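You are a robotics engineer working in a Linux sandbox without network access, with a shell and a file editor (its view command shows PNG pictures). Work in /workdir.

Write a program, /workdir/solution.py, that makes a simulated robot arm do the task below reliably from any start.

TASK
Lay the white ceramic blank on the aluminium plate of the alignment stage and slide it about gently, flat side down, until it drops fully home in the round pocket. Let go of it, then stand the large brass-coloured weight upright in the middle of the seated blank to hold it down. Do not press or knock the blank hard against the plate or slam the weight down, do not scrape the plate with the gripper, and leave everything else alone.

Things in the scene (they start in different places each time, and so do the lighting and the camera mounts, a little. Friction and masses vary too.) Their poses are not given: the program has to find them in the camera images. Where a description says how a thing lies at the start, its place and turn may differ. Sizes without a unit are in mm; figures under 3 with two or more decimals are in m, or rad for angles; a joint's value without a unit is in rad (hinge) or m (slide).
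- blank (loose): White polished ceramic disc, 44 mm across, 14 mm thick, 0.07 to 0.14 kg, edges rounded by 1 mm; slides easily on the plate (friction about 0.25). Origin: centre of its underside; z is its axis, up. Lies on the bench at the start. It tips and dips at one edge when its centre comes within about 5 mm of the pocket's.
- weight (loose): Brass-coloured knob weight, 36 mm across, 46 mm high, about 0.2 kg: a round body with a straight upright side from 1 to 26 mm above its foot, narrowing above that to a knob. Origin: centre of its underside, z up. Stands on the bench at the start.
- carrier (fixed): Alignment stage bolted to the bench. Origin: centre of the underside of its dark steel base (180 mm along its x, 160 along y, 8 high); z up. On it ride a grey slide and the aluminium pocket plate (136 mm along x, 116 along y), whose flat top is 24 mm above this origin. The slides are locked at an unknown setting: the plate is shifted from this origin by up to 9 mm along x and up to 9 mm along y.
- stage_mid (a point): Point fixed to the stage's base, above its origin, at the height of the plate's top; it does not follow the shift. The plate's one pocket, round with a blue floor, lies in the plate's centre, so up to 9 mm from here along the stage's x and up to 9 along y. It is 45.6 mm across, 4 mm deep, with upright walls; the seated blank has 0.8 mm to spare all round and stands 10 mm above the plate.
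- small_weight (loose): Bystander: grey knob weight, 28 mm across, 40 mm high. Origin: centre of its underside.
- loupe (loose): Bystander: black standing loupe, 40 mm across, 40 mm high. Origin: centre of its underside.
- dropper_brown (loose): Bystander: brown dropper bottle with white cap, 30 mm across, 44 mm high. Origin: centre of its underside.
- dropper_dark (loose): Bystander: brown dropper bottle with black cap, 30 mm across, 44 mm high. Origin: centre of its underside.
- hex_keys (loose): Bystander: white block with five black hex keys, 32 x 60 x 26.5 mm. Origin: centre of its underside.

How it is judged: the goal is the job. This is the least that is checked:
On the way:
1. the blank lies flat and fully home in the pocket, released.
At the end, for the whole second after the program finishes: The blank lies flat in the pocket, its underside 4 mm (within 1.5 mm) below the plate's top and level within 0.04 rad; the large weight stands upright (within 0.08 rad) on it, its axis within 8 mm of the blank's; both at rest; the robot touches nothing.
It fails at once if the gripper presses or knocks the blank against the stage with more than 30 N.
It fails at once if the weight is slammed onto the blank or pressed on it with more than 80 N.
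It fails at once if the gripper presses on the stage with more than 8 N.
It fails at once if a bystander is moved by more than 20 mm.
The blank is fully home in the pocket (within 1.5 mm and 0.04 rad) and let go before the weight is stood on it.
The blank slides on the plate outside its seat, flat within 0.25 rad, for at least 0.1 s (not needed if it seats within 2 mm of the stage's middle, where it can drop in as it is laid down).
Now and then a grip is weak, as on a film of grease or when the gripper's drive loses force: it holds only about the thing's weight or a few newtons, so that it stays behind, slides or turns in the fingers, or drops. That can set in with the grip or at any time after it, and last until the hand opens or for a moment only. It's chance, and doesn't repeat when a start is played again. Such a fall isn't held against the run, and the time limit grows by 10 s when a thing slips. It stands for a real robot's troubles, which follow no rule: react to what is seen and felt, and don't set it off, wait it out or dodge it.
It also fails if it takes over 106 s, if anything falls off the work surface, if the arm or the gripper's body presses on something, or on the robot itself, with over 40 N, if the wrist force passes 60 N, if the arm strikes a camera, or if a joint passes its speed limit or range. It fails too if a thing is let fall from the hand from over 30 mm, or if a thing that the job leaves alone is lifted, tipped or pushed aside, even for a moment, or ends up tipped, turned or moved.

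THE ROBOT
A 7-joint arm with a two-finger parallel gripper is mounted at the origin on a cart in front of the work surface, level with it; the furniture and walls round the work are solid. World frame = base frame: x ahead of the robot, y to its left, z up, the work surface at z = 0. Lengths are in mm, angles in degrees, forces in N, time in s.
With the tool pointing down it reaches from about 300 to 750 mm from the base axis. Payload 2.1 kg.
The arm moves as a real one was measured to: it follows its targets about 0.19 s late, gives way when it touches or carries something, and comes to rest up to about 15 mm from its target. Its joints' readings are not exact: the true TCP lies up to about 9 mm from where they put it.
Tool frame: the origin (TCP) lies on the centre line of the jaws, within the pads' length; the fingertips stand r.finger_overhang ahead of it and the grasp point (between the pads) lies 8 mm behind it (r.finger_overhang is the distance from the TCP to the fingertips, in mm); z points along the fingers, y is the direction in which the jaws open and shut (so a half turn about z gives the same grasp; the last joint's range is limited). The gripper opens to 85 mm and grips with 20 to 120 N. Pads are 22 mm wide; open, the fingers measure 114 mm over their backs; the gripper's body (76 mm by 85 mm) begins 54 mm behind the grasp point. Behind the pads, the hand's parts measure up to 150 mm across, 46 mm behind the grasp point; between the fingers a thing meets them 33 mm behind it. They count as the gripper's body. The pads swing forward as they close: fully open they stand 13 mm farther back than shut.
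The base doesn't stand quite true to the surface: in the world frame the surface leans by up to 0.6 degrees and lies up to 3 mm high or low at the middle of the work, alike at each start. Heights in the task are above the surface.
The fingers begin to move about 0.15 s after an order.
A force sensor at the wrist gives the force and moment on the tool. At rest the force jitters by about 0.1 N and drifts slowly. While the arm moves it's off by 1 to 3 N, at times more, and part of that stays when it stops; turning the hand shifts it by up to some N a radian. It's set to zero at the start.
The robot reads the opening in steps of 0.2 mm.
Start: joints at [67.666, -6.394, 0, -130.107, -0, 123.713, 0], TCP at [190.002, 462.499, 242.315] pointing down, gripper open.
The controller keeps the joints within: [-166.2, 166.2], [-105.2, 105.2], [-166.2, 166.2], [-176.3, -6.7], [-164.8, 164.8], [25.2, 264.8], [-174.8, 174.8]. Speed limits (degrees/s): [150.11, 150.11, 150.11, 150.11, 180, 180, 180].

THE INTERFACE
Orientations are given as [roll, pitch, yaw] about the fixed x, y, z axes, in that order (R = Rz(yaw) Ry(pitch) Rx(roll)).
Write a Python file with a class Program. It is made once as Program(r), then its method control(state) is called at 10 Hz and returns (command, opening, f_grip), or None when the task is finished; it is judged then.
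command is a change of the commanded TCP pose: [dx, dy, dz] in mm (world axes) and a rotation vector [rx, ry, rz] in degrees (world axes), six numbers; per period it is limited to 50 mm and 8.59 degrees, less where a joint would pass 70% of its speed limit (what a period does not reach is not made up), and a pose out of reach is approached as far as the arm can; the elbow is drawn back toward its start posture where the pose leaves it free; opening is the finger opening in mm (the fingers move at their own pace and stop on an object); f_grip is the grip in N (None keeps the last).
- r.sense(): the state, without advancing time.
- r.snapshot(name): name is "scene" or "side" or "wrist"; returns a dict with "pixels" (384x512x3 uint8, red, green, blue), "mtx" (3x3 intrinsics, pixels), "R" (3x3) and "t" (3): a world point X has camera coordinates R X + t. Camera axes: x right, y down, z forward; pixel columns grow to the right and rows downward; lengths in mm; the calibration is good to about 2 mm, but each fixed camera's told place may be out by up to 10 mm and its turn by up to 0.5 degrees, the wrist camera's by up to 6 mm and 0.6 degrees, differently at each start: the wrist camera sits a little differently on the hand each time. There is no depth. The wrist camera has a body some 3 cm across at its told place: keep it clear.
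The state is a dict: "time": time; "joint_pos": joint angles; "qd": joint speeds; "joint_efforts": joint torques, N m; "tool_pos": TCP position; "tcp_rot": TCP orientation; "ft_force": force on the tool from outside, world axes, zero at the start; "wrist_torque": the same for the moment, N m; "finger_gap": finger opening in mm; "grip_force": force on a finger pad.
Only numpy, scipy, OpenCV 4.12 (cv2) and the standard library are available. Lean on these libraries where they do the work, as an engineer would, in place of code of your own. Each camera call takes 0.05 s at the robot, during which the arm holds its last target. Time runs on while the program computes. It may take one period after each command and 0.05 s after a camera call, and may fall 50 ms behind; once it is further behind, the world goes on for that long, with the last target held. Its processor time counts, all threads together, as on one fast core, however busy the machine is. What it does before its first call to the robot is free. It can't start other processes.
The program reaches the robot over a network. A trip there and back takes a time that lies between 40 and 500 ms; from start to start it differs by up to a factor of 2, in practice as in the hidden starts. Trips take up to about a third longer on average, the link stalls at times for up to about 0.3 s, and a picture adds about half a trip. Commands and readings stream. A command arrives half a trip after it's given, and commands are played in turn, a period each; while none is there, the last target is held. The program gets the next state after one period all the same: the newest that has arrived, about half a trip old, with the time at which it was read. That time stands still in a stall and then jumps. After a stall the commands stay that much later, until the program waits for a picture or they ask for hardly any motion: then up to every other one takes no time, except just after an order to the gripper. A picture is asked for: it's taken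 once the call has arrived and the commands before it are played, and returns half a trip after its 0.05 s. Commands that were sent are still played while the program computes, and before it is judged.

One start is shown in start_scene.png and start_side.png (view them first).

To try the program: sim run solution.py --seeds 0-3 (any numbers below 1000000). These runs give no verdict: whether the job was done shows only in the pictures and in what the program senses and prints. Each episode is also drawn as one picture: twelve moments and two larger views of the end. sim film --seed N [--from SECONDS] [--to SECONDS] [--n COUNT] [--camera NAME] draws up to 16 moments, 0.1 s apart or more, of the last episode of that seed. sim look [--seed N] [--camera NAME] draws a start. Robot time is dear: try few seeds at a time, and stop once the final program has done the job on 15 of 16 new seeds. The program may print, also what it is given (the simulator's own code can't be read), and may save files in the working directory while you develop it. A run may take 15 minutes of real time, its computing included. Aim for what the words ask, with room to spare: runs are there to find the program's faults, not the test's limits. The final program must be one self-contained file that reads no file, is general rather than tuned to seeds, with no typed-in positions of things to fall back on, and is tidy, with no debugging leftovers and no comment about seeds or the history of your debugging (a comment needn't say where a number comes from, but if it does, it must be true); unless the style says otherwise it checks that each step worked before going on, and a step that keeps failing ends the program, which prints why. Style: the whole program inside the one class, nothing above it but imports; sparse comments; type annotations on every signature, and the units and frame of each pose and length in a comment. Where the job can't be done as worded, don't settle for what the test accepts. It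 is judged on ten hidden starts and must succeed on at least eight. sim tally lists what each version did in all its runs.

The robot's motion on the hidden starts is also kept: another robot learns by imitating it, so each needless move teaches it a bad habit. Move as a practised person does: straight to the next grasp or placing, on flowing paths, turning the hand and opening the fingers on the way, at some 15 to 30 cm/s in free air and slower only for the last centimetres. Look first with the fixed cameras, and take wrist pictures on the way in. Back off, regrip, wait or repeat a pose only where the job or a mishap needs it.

View /workdir/start_scene.png

View /workdir/start_side.png

```bash
cd /workdir; ls -la; sim --help; sim run --help; sim look --help; sim film --help; nproc; python3 -V
```

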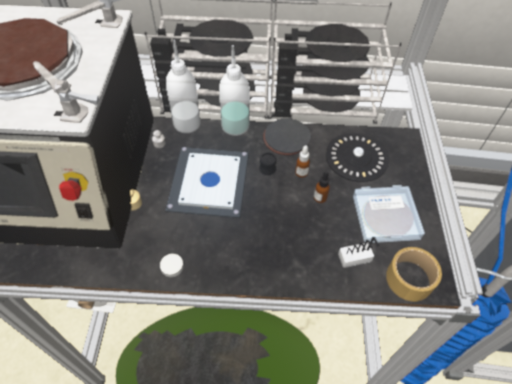

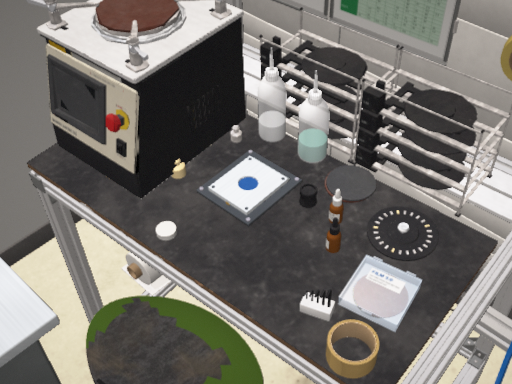

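```text
total 564
drwxr-xr-x  3 agent agent   4096 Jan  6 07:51 .
drwxr-xr-x 23 root  root    4096 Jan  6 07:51 ..
drwxr-xr-x  2 agent agent   4096 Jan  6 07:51 pics
-rw-r--r--  1 agent agent 234984 Jan  1  1970 start_scene.png
-rw-r--r--  1 agent agent 325973 Jan  1  1970 start_side.png
usage: sim [-h] {run,look,film,tally} ...

positional arguments:
  {run,look,film,tally}

options:
  -h, --help            show this help message and exit
usage: sim run [-h] [--seeds SEEDS] [--film] program

positional arguments:
  program

options:
  -h, --help     show this help message and exit
  --seeds SEEDS
  --film
usage: sim look [-h] [--seed SEED] [--camera CAMERA]

options:
  -h, --help       show this help message and exit
  --seed SEED
  --camera CAMERA
usage: sim film [-h] [--seed SEED] [--from START] [--to STOP] [--n N]
                [--camera CAMERA]

options:
  -h, --help       show this help message and exit
  --seed SEED
  --from START
  --to STOP
  --n N
  --camera CAMERA
4
Python 3.13.15
```

```bash
cd /workdir; for s in 0 1 2 3 4 5; do sim look --seed $s; done; sim look --seed 0 --camera wrist; ls -la pics; sim tally
```

```text
picture: /workdir/pics/look_1.png
picture: /workdir/pics/look_2.png
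picture: /workdir/pics/look_3.png
picture: /workdir/pics/look_4.png
picture: /workdir/pics/look_5.png
picture: /workdir/pics/look_6.png
picture: /workdir/pics/look_7.png
total 1668
drwxr-xr-x 2 agent agent   4096 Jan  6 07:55 .
drwxr-xr-x 3 agent agent   4096 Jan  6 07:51 ..
-rw-r--r-- 1 agent agent 233120 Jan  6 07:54 look_1.png
-rw-r--r-- 1 agent agent 243226 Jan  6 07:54 look_2.png
-rw-r--r-- 1 agent agent 245753 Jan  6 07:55 look_3.png
-rw-r--r-- 1 agent agent 246070 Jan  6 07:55 look_4.png
-rw-r--r-- 1 agent agent 241076 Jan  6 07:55 look_5.png
-rw-r--r-- 1 agent agent 245368 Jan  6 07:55 look_6.png
-rw-r--r-- 1 agent agent 237550 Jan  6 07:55 look_7.png
no runs yet
```

```bash
cd /workdir; python3 -c "
import cv2,numpy as np
I=[cv2.imread(f'pics/look_{i}.png') for i in range(1,7)]
print(I[0].shape)
cv2.imwrite('m.png',np.vstack([np.hstack(I[:3]),np.hstack(I[3:])]))"
```

View /workdir/m.png

View /workdir/pics/look_7.png

```text
(384, 512, 3)
```

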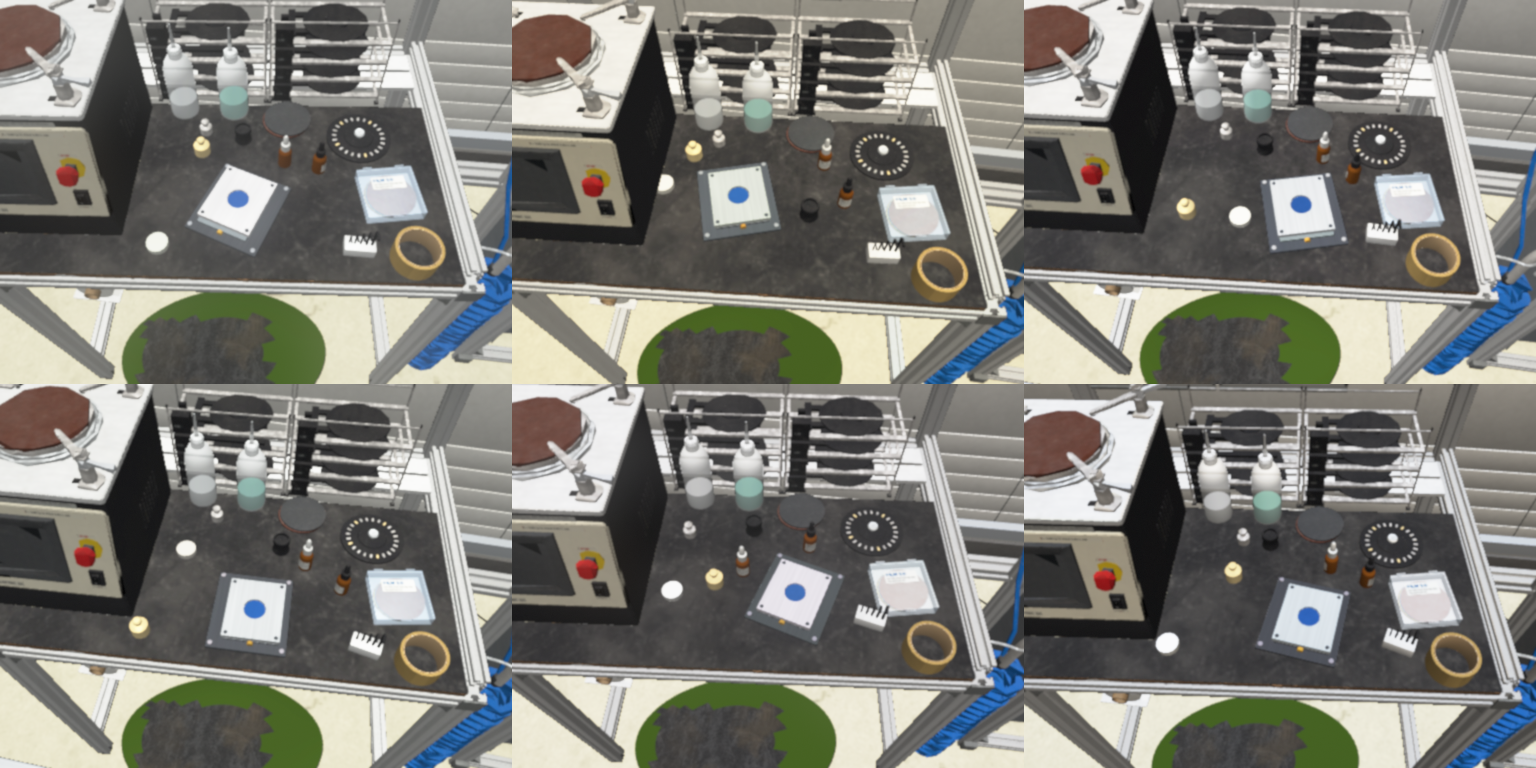

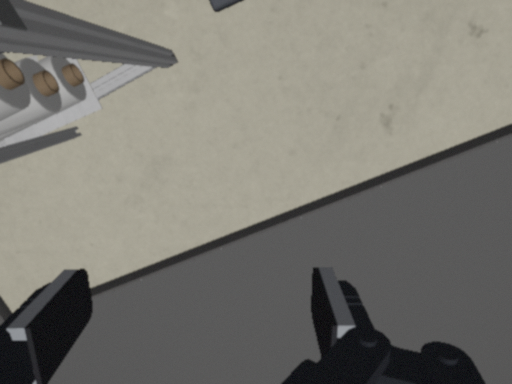

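```bash
cd /workdir; mkdir -p d; cat > probe.py <<'E'
import numpy as np, pickle, time, os, glob
class Program:
    def __init__(s,r):
        s.r=r
    def control(s,st):
        np.set_printoptions(precision=3,suppress=True)
        o={'st':st}
        for n in('scene','side','wrist'):
            o[n]=s.r.snapshot(n); print(n,s.r.sense()['time'],list(o[n]),o[n]['mtx'].ravel(),-o[n]['R'].T@o[n]['t'],o[n]['R'].ravel())
        print(st,s.r.finger_overhang,[a for a in dir(s.r) if a[0]!='_'])
        pickle.dump(o,open('d/p_%d.pk'%int(st['joint_pos'][0]*0+o['scene']['pixels'].sum()),'wb'))
E
sim run probe.py --seeds 0-3; ls -lt d
```

```text
seed 0: ran (2.05 s)
  peaks (forces smoothed over 0.04 s; joint_speed as a share of its limit): {'wrist_N': 0.03, 'joint_speed': 0.0}
  printed:
    scene 0.1833 ['pixels', 'mtx', 'R', 't'] [443.522   0.    255.099   0.    443.522 184.934   0.      0.      1.   ] [  56.245 -381.452  798.045] [ 0.109 -0.994 -0.028 -0.821 -0.074 -0.566  0.56   0.085 -0.824]
    side 0.4167 ['pixels', 'mtx', 'R', 't'] [636.096   0.    264.253   0.    636.096 199.822   0.      0.      1.   ] [ -65.427 -911.083 1012.78 ] [ 0.667 -0.745 -0.03  -0.563 -0.477 -0.675  0.489  0.467 -0.737]
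    wrist 0.6917 ['pixels', 'mtx', 'R', 't'] [375.479   0.    257.219   0.    375.479 189.818   0.      0.      1.   ] [139.108 401.167 373.367] [-0.925  0.379 -0.001  0.362  0.884  0.298  0.113  0.275 -0.955]
    {'time': 0.0, 'joint_pos': array([  67.666,   -6.278,    0.   , -130.129,    0.   ,  123.722,
              0.   ]), 'qd': array([-0.204, -0.091, -0.166, -0.019,  0.092,  0.3  ,  0.031]), 'joint_efforts': array([ -0.332, -26.975,  -0.417,  23.139,   0.658,   2.462,   0.08 ]), 'tool_pos': array([189.887, 462.222, 241.144]), 'tcp_rot': array([180.   ,   0.129,  67.666]), 'ft_force': array([0., 0., 0.]), 'wrist_torque': array([-0.002, -0.001, -0.003]), 'grip_force': 0.0, 'finger_gap': 85.491} 11.0 ['PlanningError', 'finger_overhang', 'sense', 'snapshot']
seed 1: ran (2.07 s)
  peaks (forces smoothed over 0.04 s; joint_speed as a share of its limit): {'wrist_N': 0.03, 'joint_speed': 0.0}
  printed:
    scene 0.175 ['pixels', 'mtx', 'R', 't'] [443.522   0.    255.099   0.    443.522 184.934   0.      0.      1.   ] [  74.135 -361.893  796.795] [ 0.147 -0.989 -0.012 -0.804 -0.112 -0.583  0.576  0.095 -0.812]
    side 0.4417 ['pixels', 'mtx', 'R', 't'] [636.096   0.    264.253   0.    636.096 199.822   0.      0.      1.   ] [ -47.508 -906.606 1036.313] [ 0.674 -0.739 -0.017 -0.568 -0.503 -0.651  0.473  0.448 -0.759]
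    wrist 0.6917 ['pixels', 'mtx', 'R', 't'] [375.479   0.    257.219   0.    375.479 189.818   0.      0.      1.   ] [139.106 401.169 373.368] [-0.925  0.379 -0.001  0.362  0.884  0.298  0.113  0.275 -0.955]
    {'time': 0.0, 'joint_pos': array([  67.666,   -6.278,    0.   , -130.129,    0.   ,  123.723,
             -0.   ]), 'qd': array([-0.174, -0.016,  0.22 ,  0.156,  0.117,  0.147,  0.089]), 'joint_efforts': array([ -0.325, -26.922,  -0.392,  23.203,   0.705,   2.483,   0.079]), 'tool_pos': array([189.888, 462.223, 241.14 ]), 'tcp_rot': array([-180.   ,    0.129,   67.667]), 'ft_force': array([0., 0., 0.]), 'wrist_torque': array([ 0.003, -0.008,  0.002]), 'grip_force': 0.0, 'finger_gap': 85.491} 11.0 ['PlanningError', 'finger_overhang', 'sense', 'snapshot']
seed 2: ran (2.1 s)
  peaks (forces smoothed over 0.04 s; joint_speed as a share of its limit): {'wrist_N': 0.03, 'joint_speed': 0.0}
  printed:
    scene 0.2417 ['pixels', 'mtx', 'R', 't'] [443.522   0.    255.099   0.    443.522 184.934   0.      0.      1.   ] [  50.343 -378.548  802.74 ] [ 0.138 -0.99  -0.009 -0.813 -0.108 -0.573  0.566  0.087 -0.82 ]
    side 0.4833 ['pixels', 'mtx', 'R', 't'] [636.096   0.    264.253   0.    636.096 199.822   0.      0.      1.   ] [ -41.362 -909.177 1032.037] [ 0.686 -0.727 -0.024 -0.541 -0.488 -0.685  0.486  0.483 -0.728]
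    wrist 0.7417 ['pixels', 'mtx', 'R', 't'] [375.479   0.    257.219   0.    375.479 189.818   0.      0.      1.   ] [139.1   401.171 373.371] [-0.925  0.379 -0.001  0.362  0.884  0.298  0.113  0.275 -0.955]
    {'time': 0.0, 'joint_pos': array([  67.667,   -6.278,    0.   , -130.129,   -0.   ,  123.723,
              0.   ]), 'qd': array([ 0.124,  0.064,  0.123, -0.167,  0.092,  0.044,  0.026]), 'joint_efforts': array([ -0.333, -26.971,  -0.471,  23.139,   0.673,   2.466,   0.023]), 'tool_pos': array([189.885, 462.228, 241.143]), 'tcp_rot': array([180.   ,   0.128,  67.667]), 'ft_force': array([0., 0., 0.]), 'wrist_torque': array([ 0.001,  0.004, -0.002]), 'grip_force': 0.0, 'finger_gap': 85.491} 11.0 ['PlanningError', 'finger_overhang', 'sense', 'snapshot']
seed 3: ran (2.01 s)
  peaks (forces smoothed over 0.04 s; joint_speed as a share of its limit): {'wrist_N': 0.03, 'joint_speed': 0.0}
  printed:
    scene 0.1667 ['pixels', 'mtx', 'R', 't'] [443.522   0.    255.099   0.    443.522 184.934   0.      0.      1.   ] [  61.241 -365.988  807.243] [ 0.192 -0.981  0.012 -0.802 -0.163 -0.575  0.566  0.101 -0.818]
    side 0.425 ['pixels', 'mtx', 'R', 't'] [636.096   0.    264.253   0.    636.096 199.822   0.      0.      1.   ] [ -65.741 -909.837 1029.662] [ 0.702 -0.712  0.016 -0.517 -0.525 -0.676  0.49   0.466 -0.737]
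    wrist 0.6583 ['pixels', 'mtx', 'R', 't'] [375.479   0.    257.219   0.    375.479 189.818   0.      0.      1.   ] [139.106 401.169 373.368] [-0.925  0.379 -0.001  0.362  0.884  0.298  0.113  0.275 -0.955]
    {'time': 0.0, 'joint_pos': array([  67.666,   -6.278,   -0.   , -130.129,    0.001,  123.723,
              0.   ]), 'qd': array([ 0.019,  0.104, -0.038, -0.12 , -0.006, -0.129,  0.   ]), 'joint_efforts': array([ -0.279, -26.948,  -0.443,  23.09 ,   0.671,   2.497,   0.09 ]), 'tool_pos': array([189.887, 462.225, 241.142]), 'tcp_rot': array([-180.   ,    0.129,   67.666]), 'ft_force': array([0., 0., 0.]), 'wrist_torque': array([-0.002, -0.003, -0.005]), 'grip_force': 0.0, 'finger_gap': 85.491} 11.0 ['PlanningError', 'finger_overhang', 'sense', 'snapshot']
4 run
total 6928
-rw-r--r-- 1 agent agent 1771257 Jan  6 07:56 p_72108452.pk
-rw-r--r-- 1 agent agent 1771257 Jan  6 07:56 p_75891944.pk
-rw-r--r-- 1 agent agent 1771257 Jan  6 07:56 p_73068488.pk
-rw-r--r-- 1 agent agent 1771257 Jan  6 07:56 p_73545498.pk
```

```bash
cd /workdir; cat > top.py <<'E'
import cv2,numpy as np,pickle,glob,os
fs=sorted(glob.glob('d/p_*.pk'),key=os.path.getmtime)
def top(s,z=0):
    # image u=-y, v=-x
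    A=np.array([[0,-1,1000],[-1,0,300],[0,0,z],[0,0,1.]])
    H=s['mtx']@np.c_[s['R'],s['t']]@A
    im=cv2.warpPerspective(s['pixels'][...,::-1],H,(1200,800),flags=cv2.WARP_INVERSE_MAP|cv2.INTER_CUBIC)
    for x in range(300,1001,100): cv2.line(im,(0,1000-x),(1200,1000-x),(0,255,255),1);cv2.putText(im,str(x),(0,1000-x),0,.5,(0,0,255))
    for y in range(-800,301,100): cv2.line(im,(300-y,0),(300-y,800),(0,255,255),1);cv2.putText(im,str(y),(300-y,790),0,.5,(0,0,255))
    return im
o=pickle.load(open(fs[1],'rb'))
cv2.imwrite('m.png',np.vstack([top(o['scene']),top(o['side'])]))
cv2.imwrite('m2.png',np.vstack([np.hstack([pickle.load(open(f,'rb'))[n]['pixels'][...,::-1] for f in fs]) for n in('scene','side','wrist')]))
from scipy.spatial.transform import Rotation as Ro
st=o['st'];Rt=Ro.from_euler('xyz',st['tcp_rot'],degrees=True).as_matrix();w=o['wrist']
print(Rt.T@(-w['R'].T@w['t']-st['tool_pos']),Rt.T@w['R'].T)
E
python3 top.py
```

View /workdir/m.png

View /workdir/m2.png

```text
[ -76.06897826  -23.7712609  -132.0550707 ] [[-1.13113528e-03  9.54009150e-01  2.99775352e-01]
 [-9.99999187e-01 -1.25552028e-03  2.22311405e-04]
 [ 5.88461148e-04 -2.99774856e-01  9.54009795e-01]]
```

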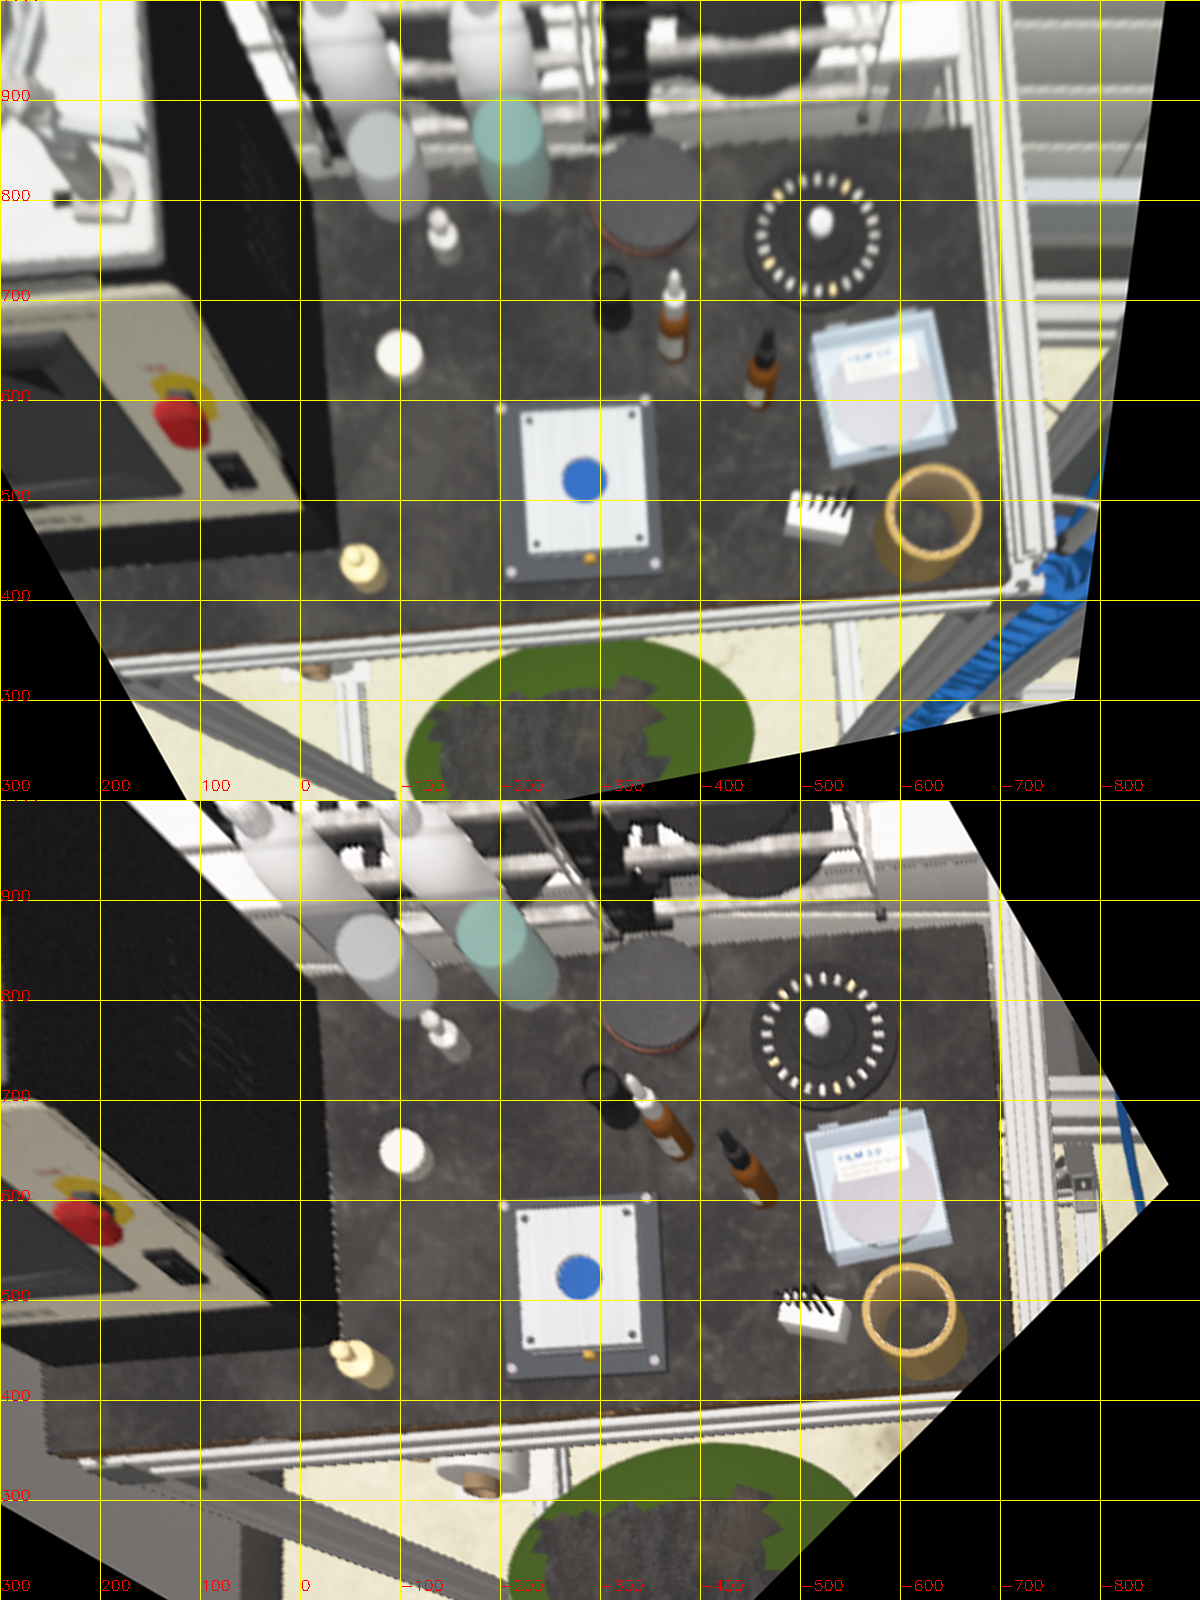

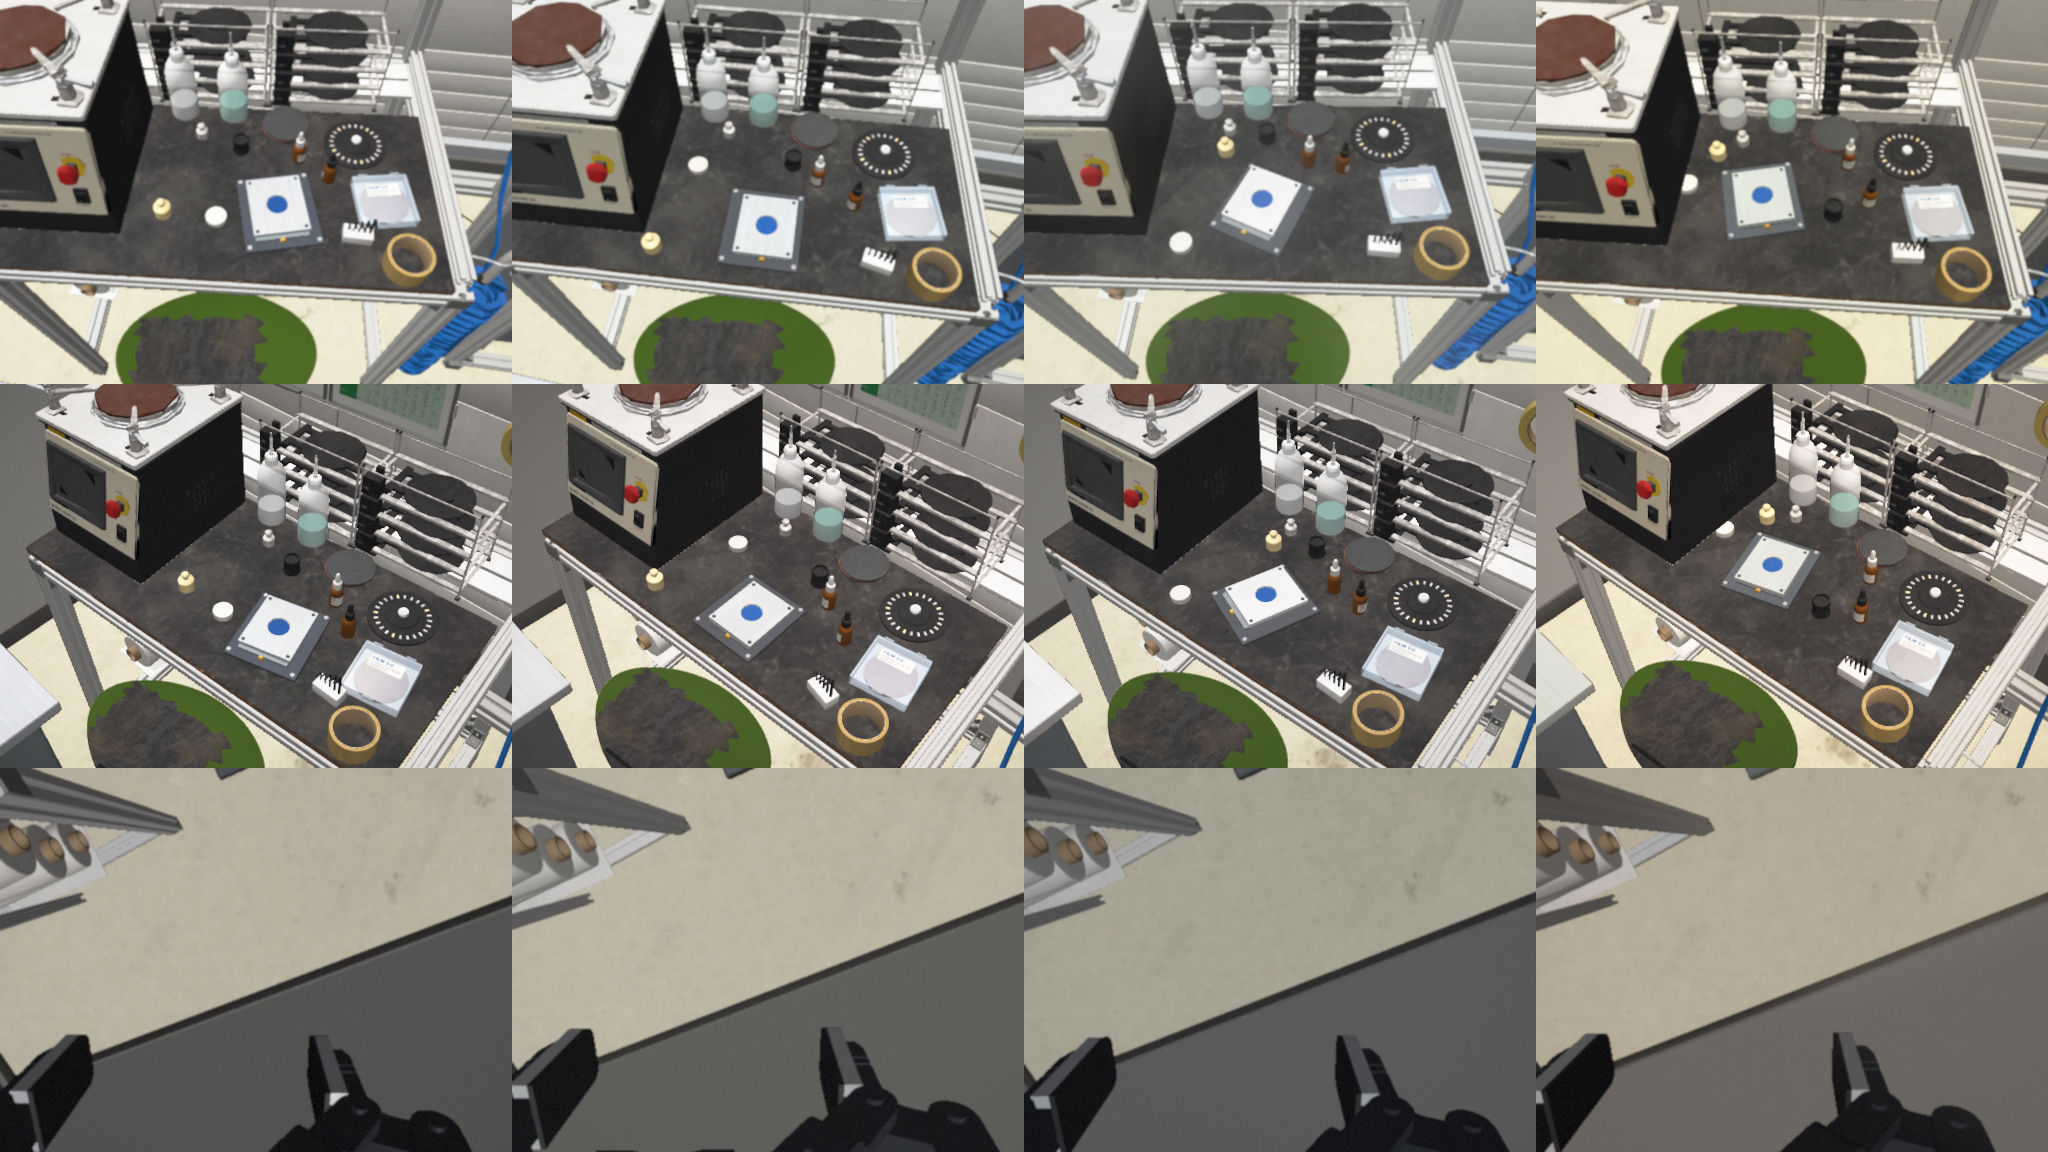

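```bash
cd /workdir; cat >> top.py <<'E'
o=pickle.load(open(fs[3],'rb'))
a=cv2.resize(o['scene']['pixels'][:288,:384,::-1],None,fx=3,fy=3,interpolation=cv2.INTER_CUBIC)
b=cv2.resize(o['side']['pixels'][:288,:384,::-1],None,fx=3,fy=3,interpolation=cv2.INTER_CUBIC)
g=lambda x:(255*(x/255)**.6).astype('uint8')
cv2.imwrite('m2.png',g(np.vstack([a,b])))
cv2.imwrite('m.png',g(np.vstack([np.hstack([top(pickle.load(open(f,'rb'))[n])[100:700,100:600] for f in fs]) for n in('scene','side')])))
E
python3 top.py
```

View /workdir/m.png

View /workdir/m2.png

```text
[ -76.06897826  -23.7712609  -132.0550707 ] [[-1.13113528e-03  9.54009150e-01  2.99775352e-01]
 [-9.99999187e-01 -1.25552028e-03  2.22311405e-04]
 [ 5.88461148e-04 -2.99774856e-01  9.54009795e-01]]
```

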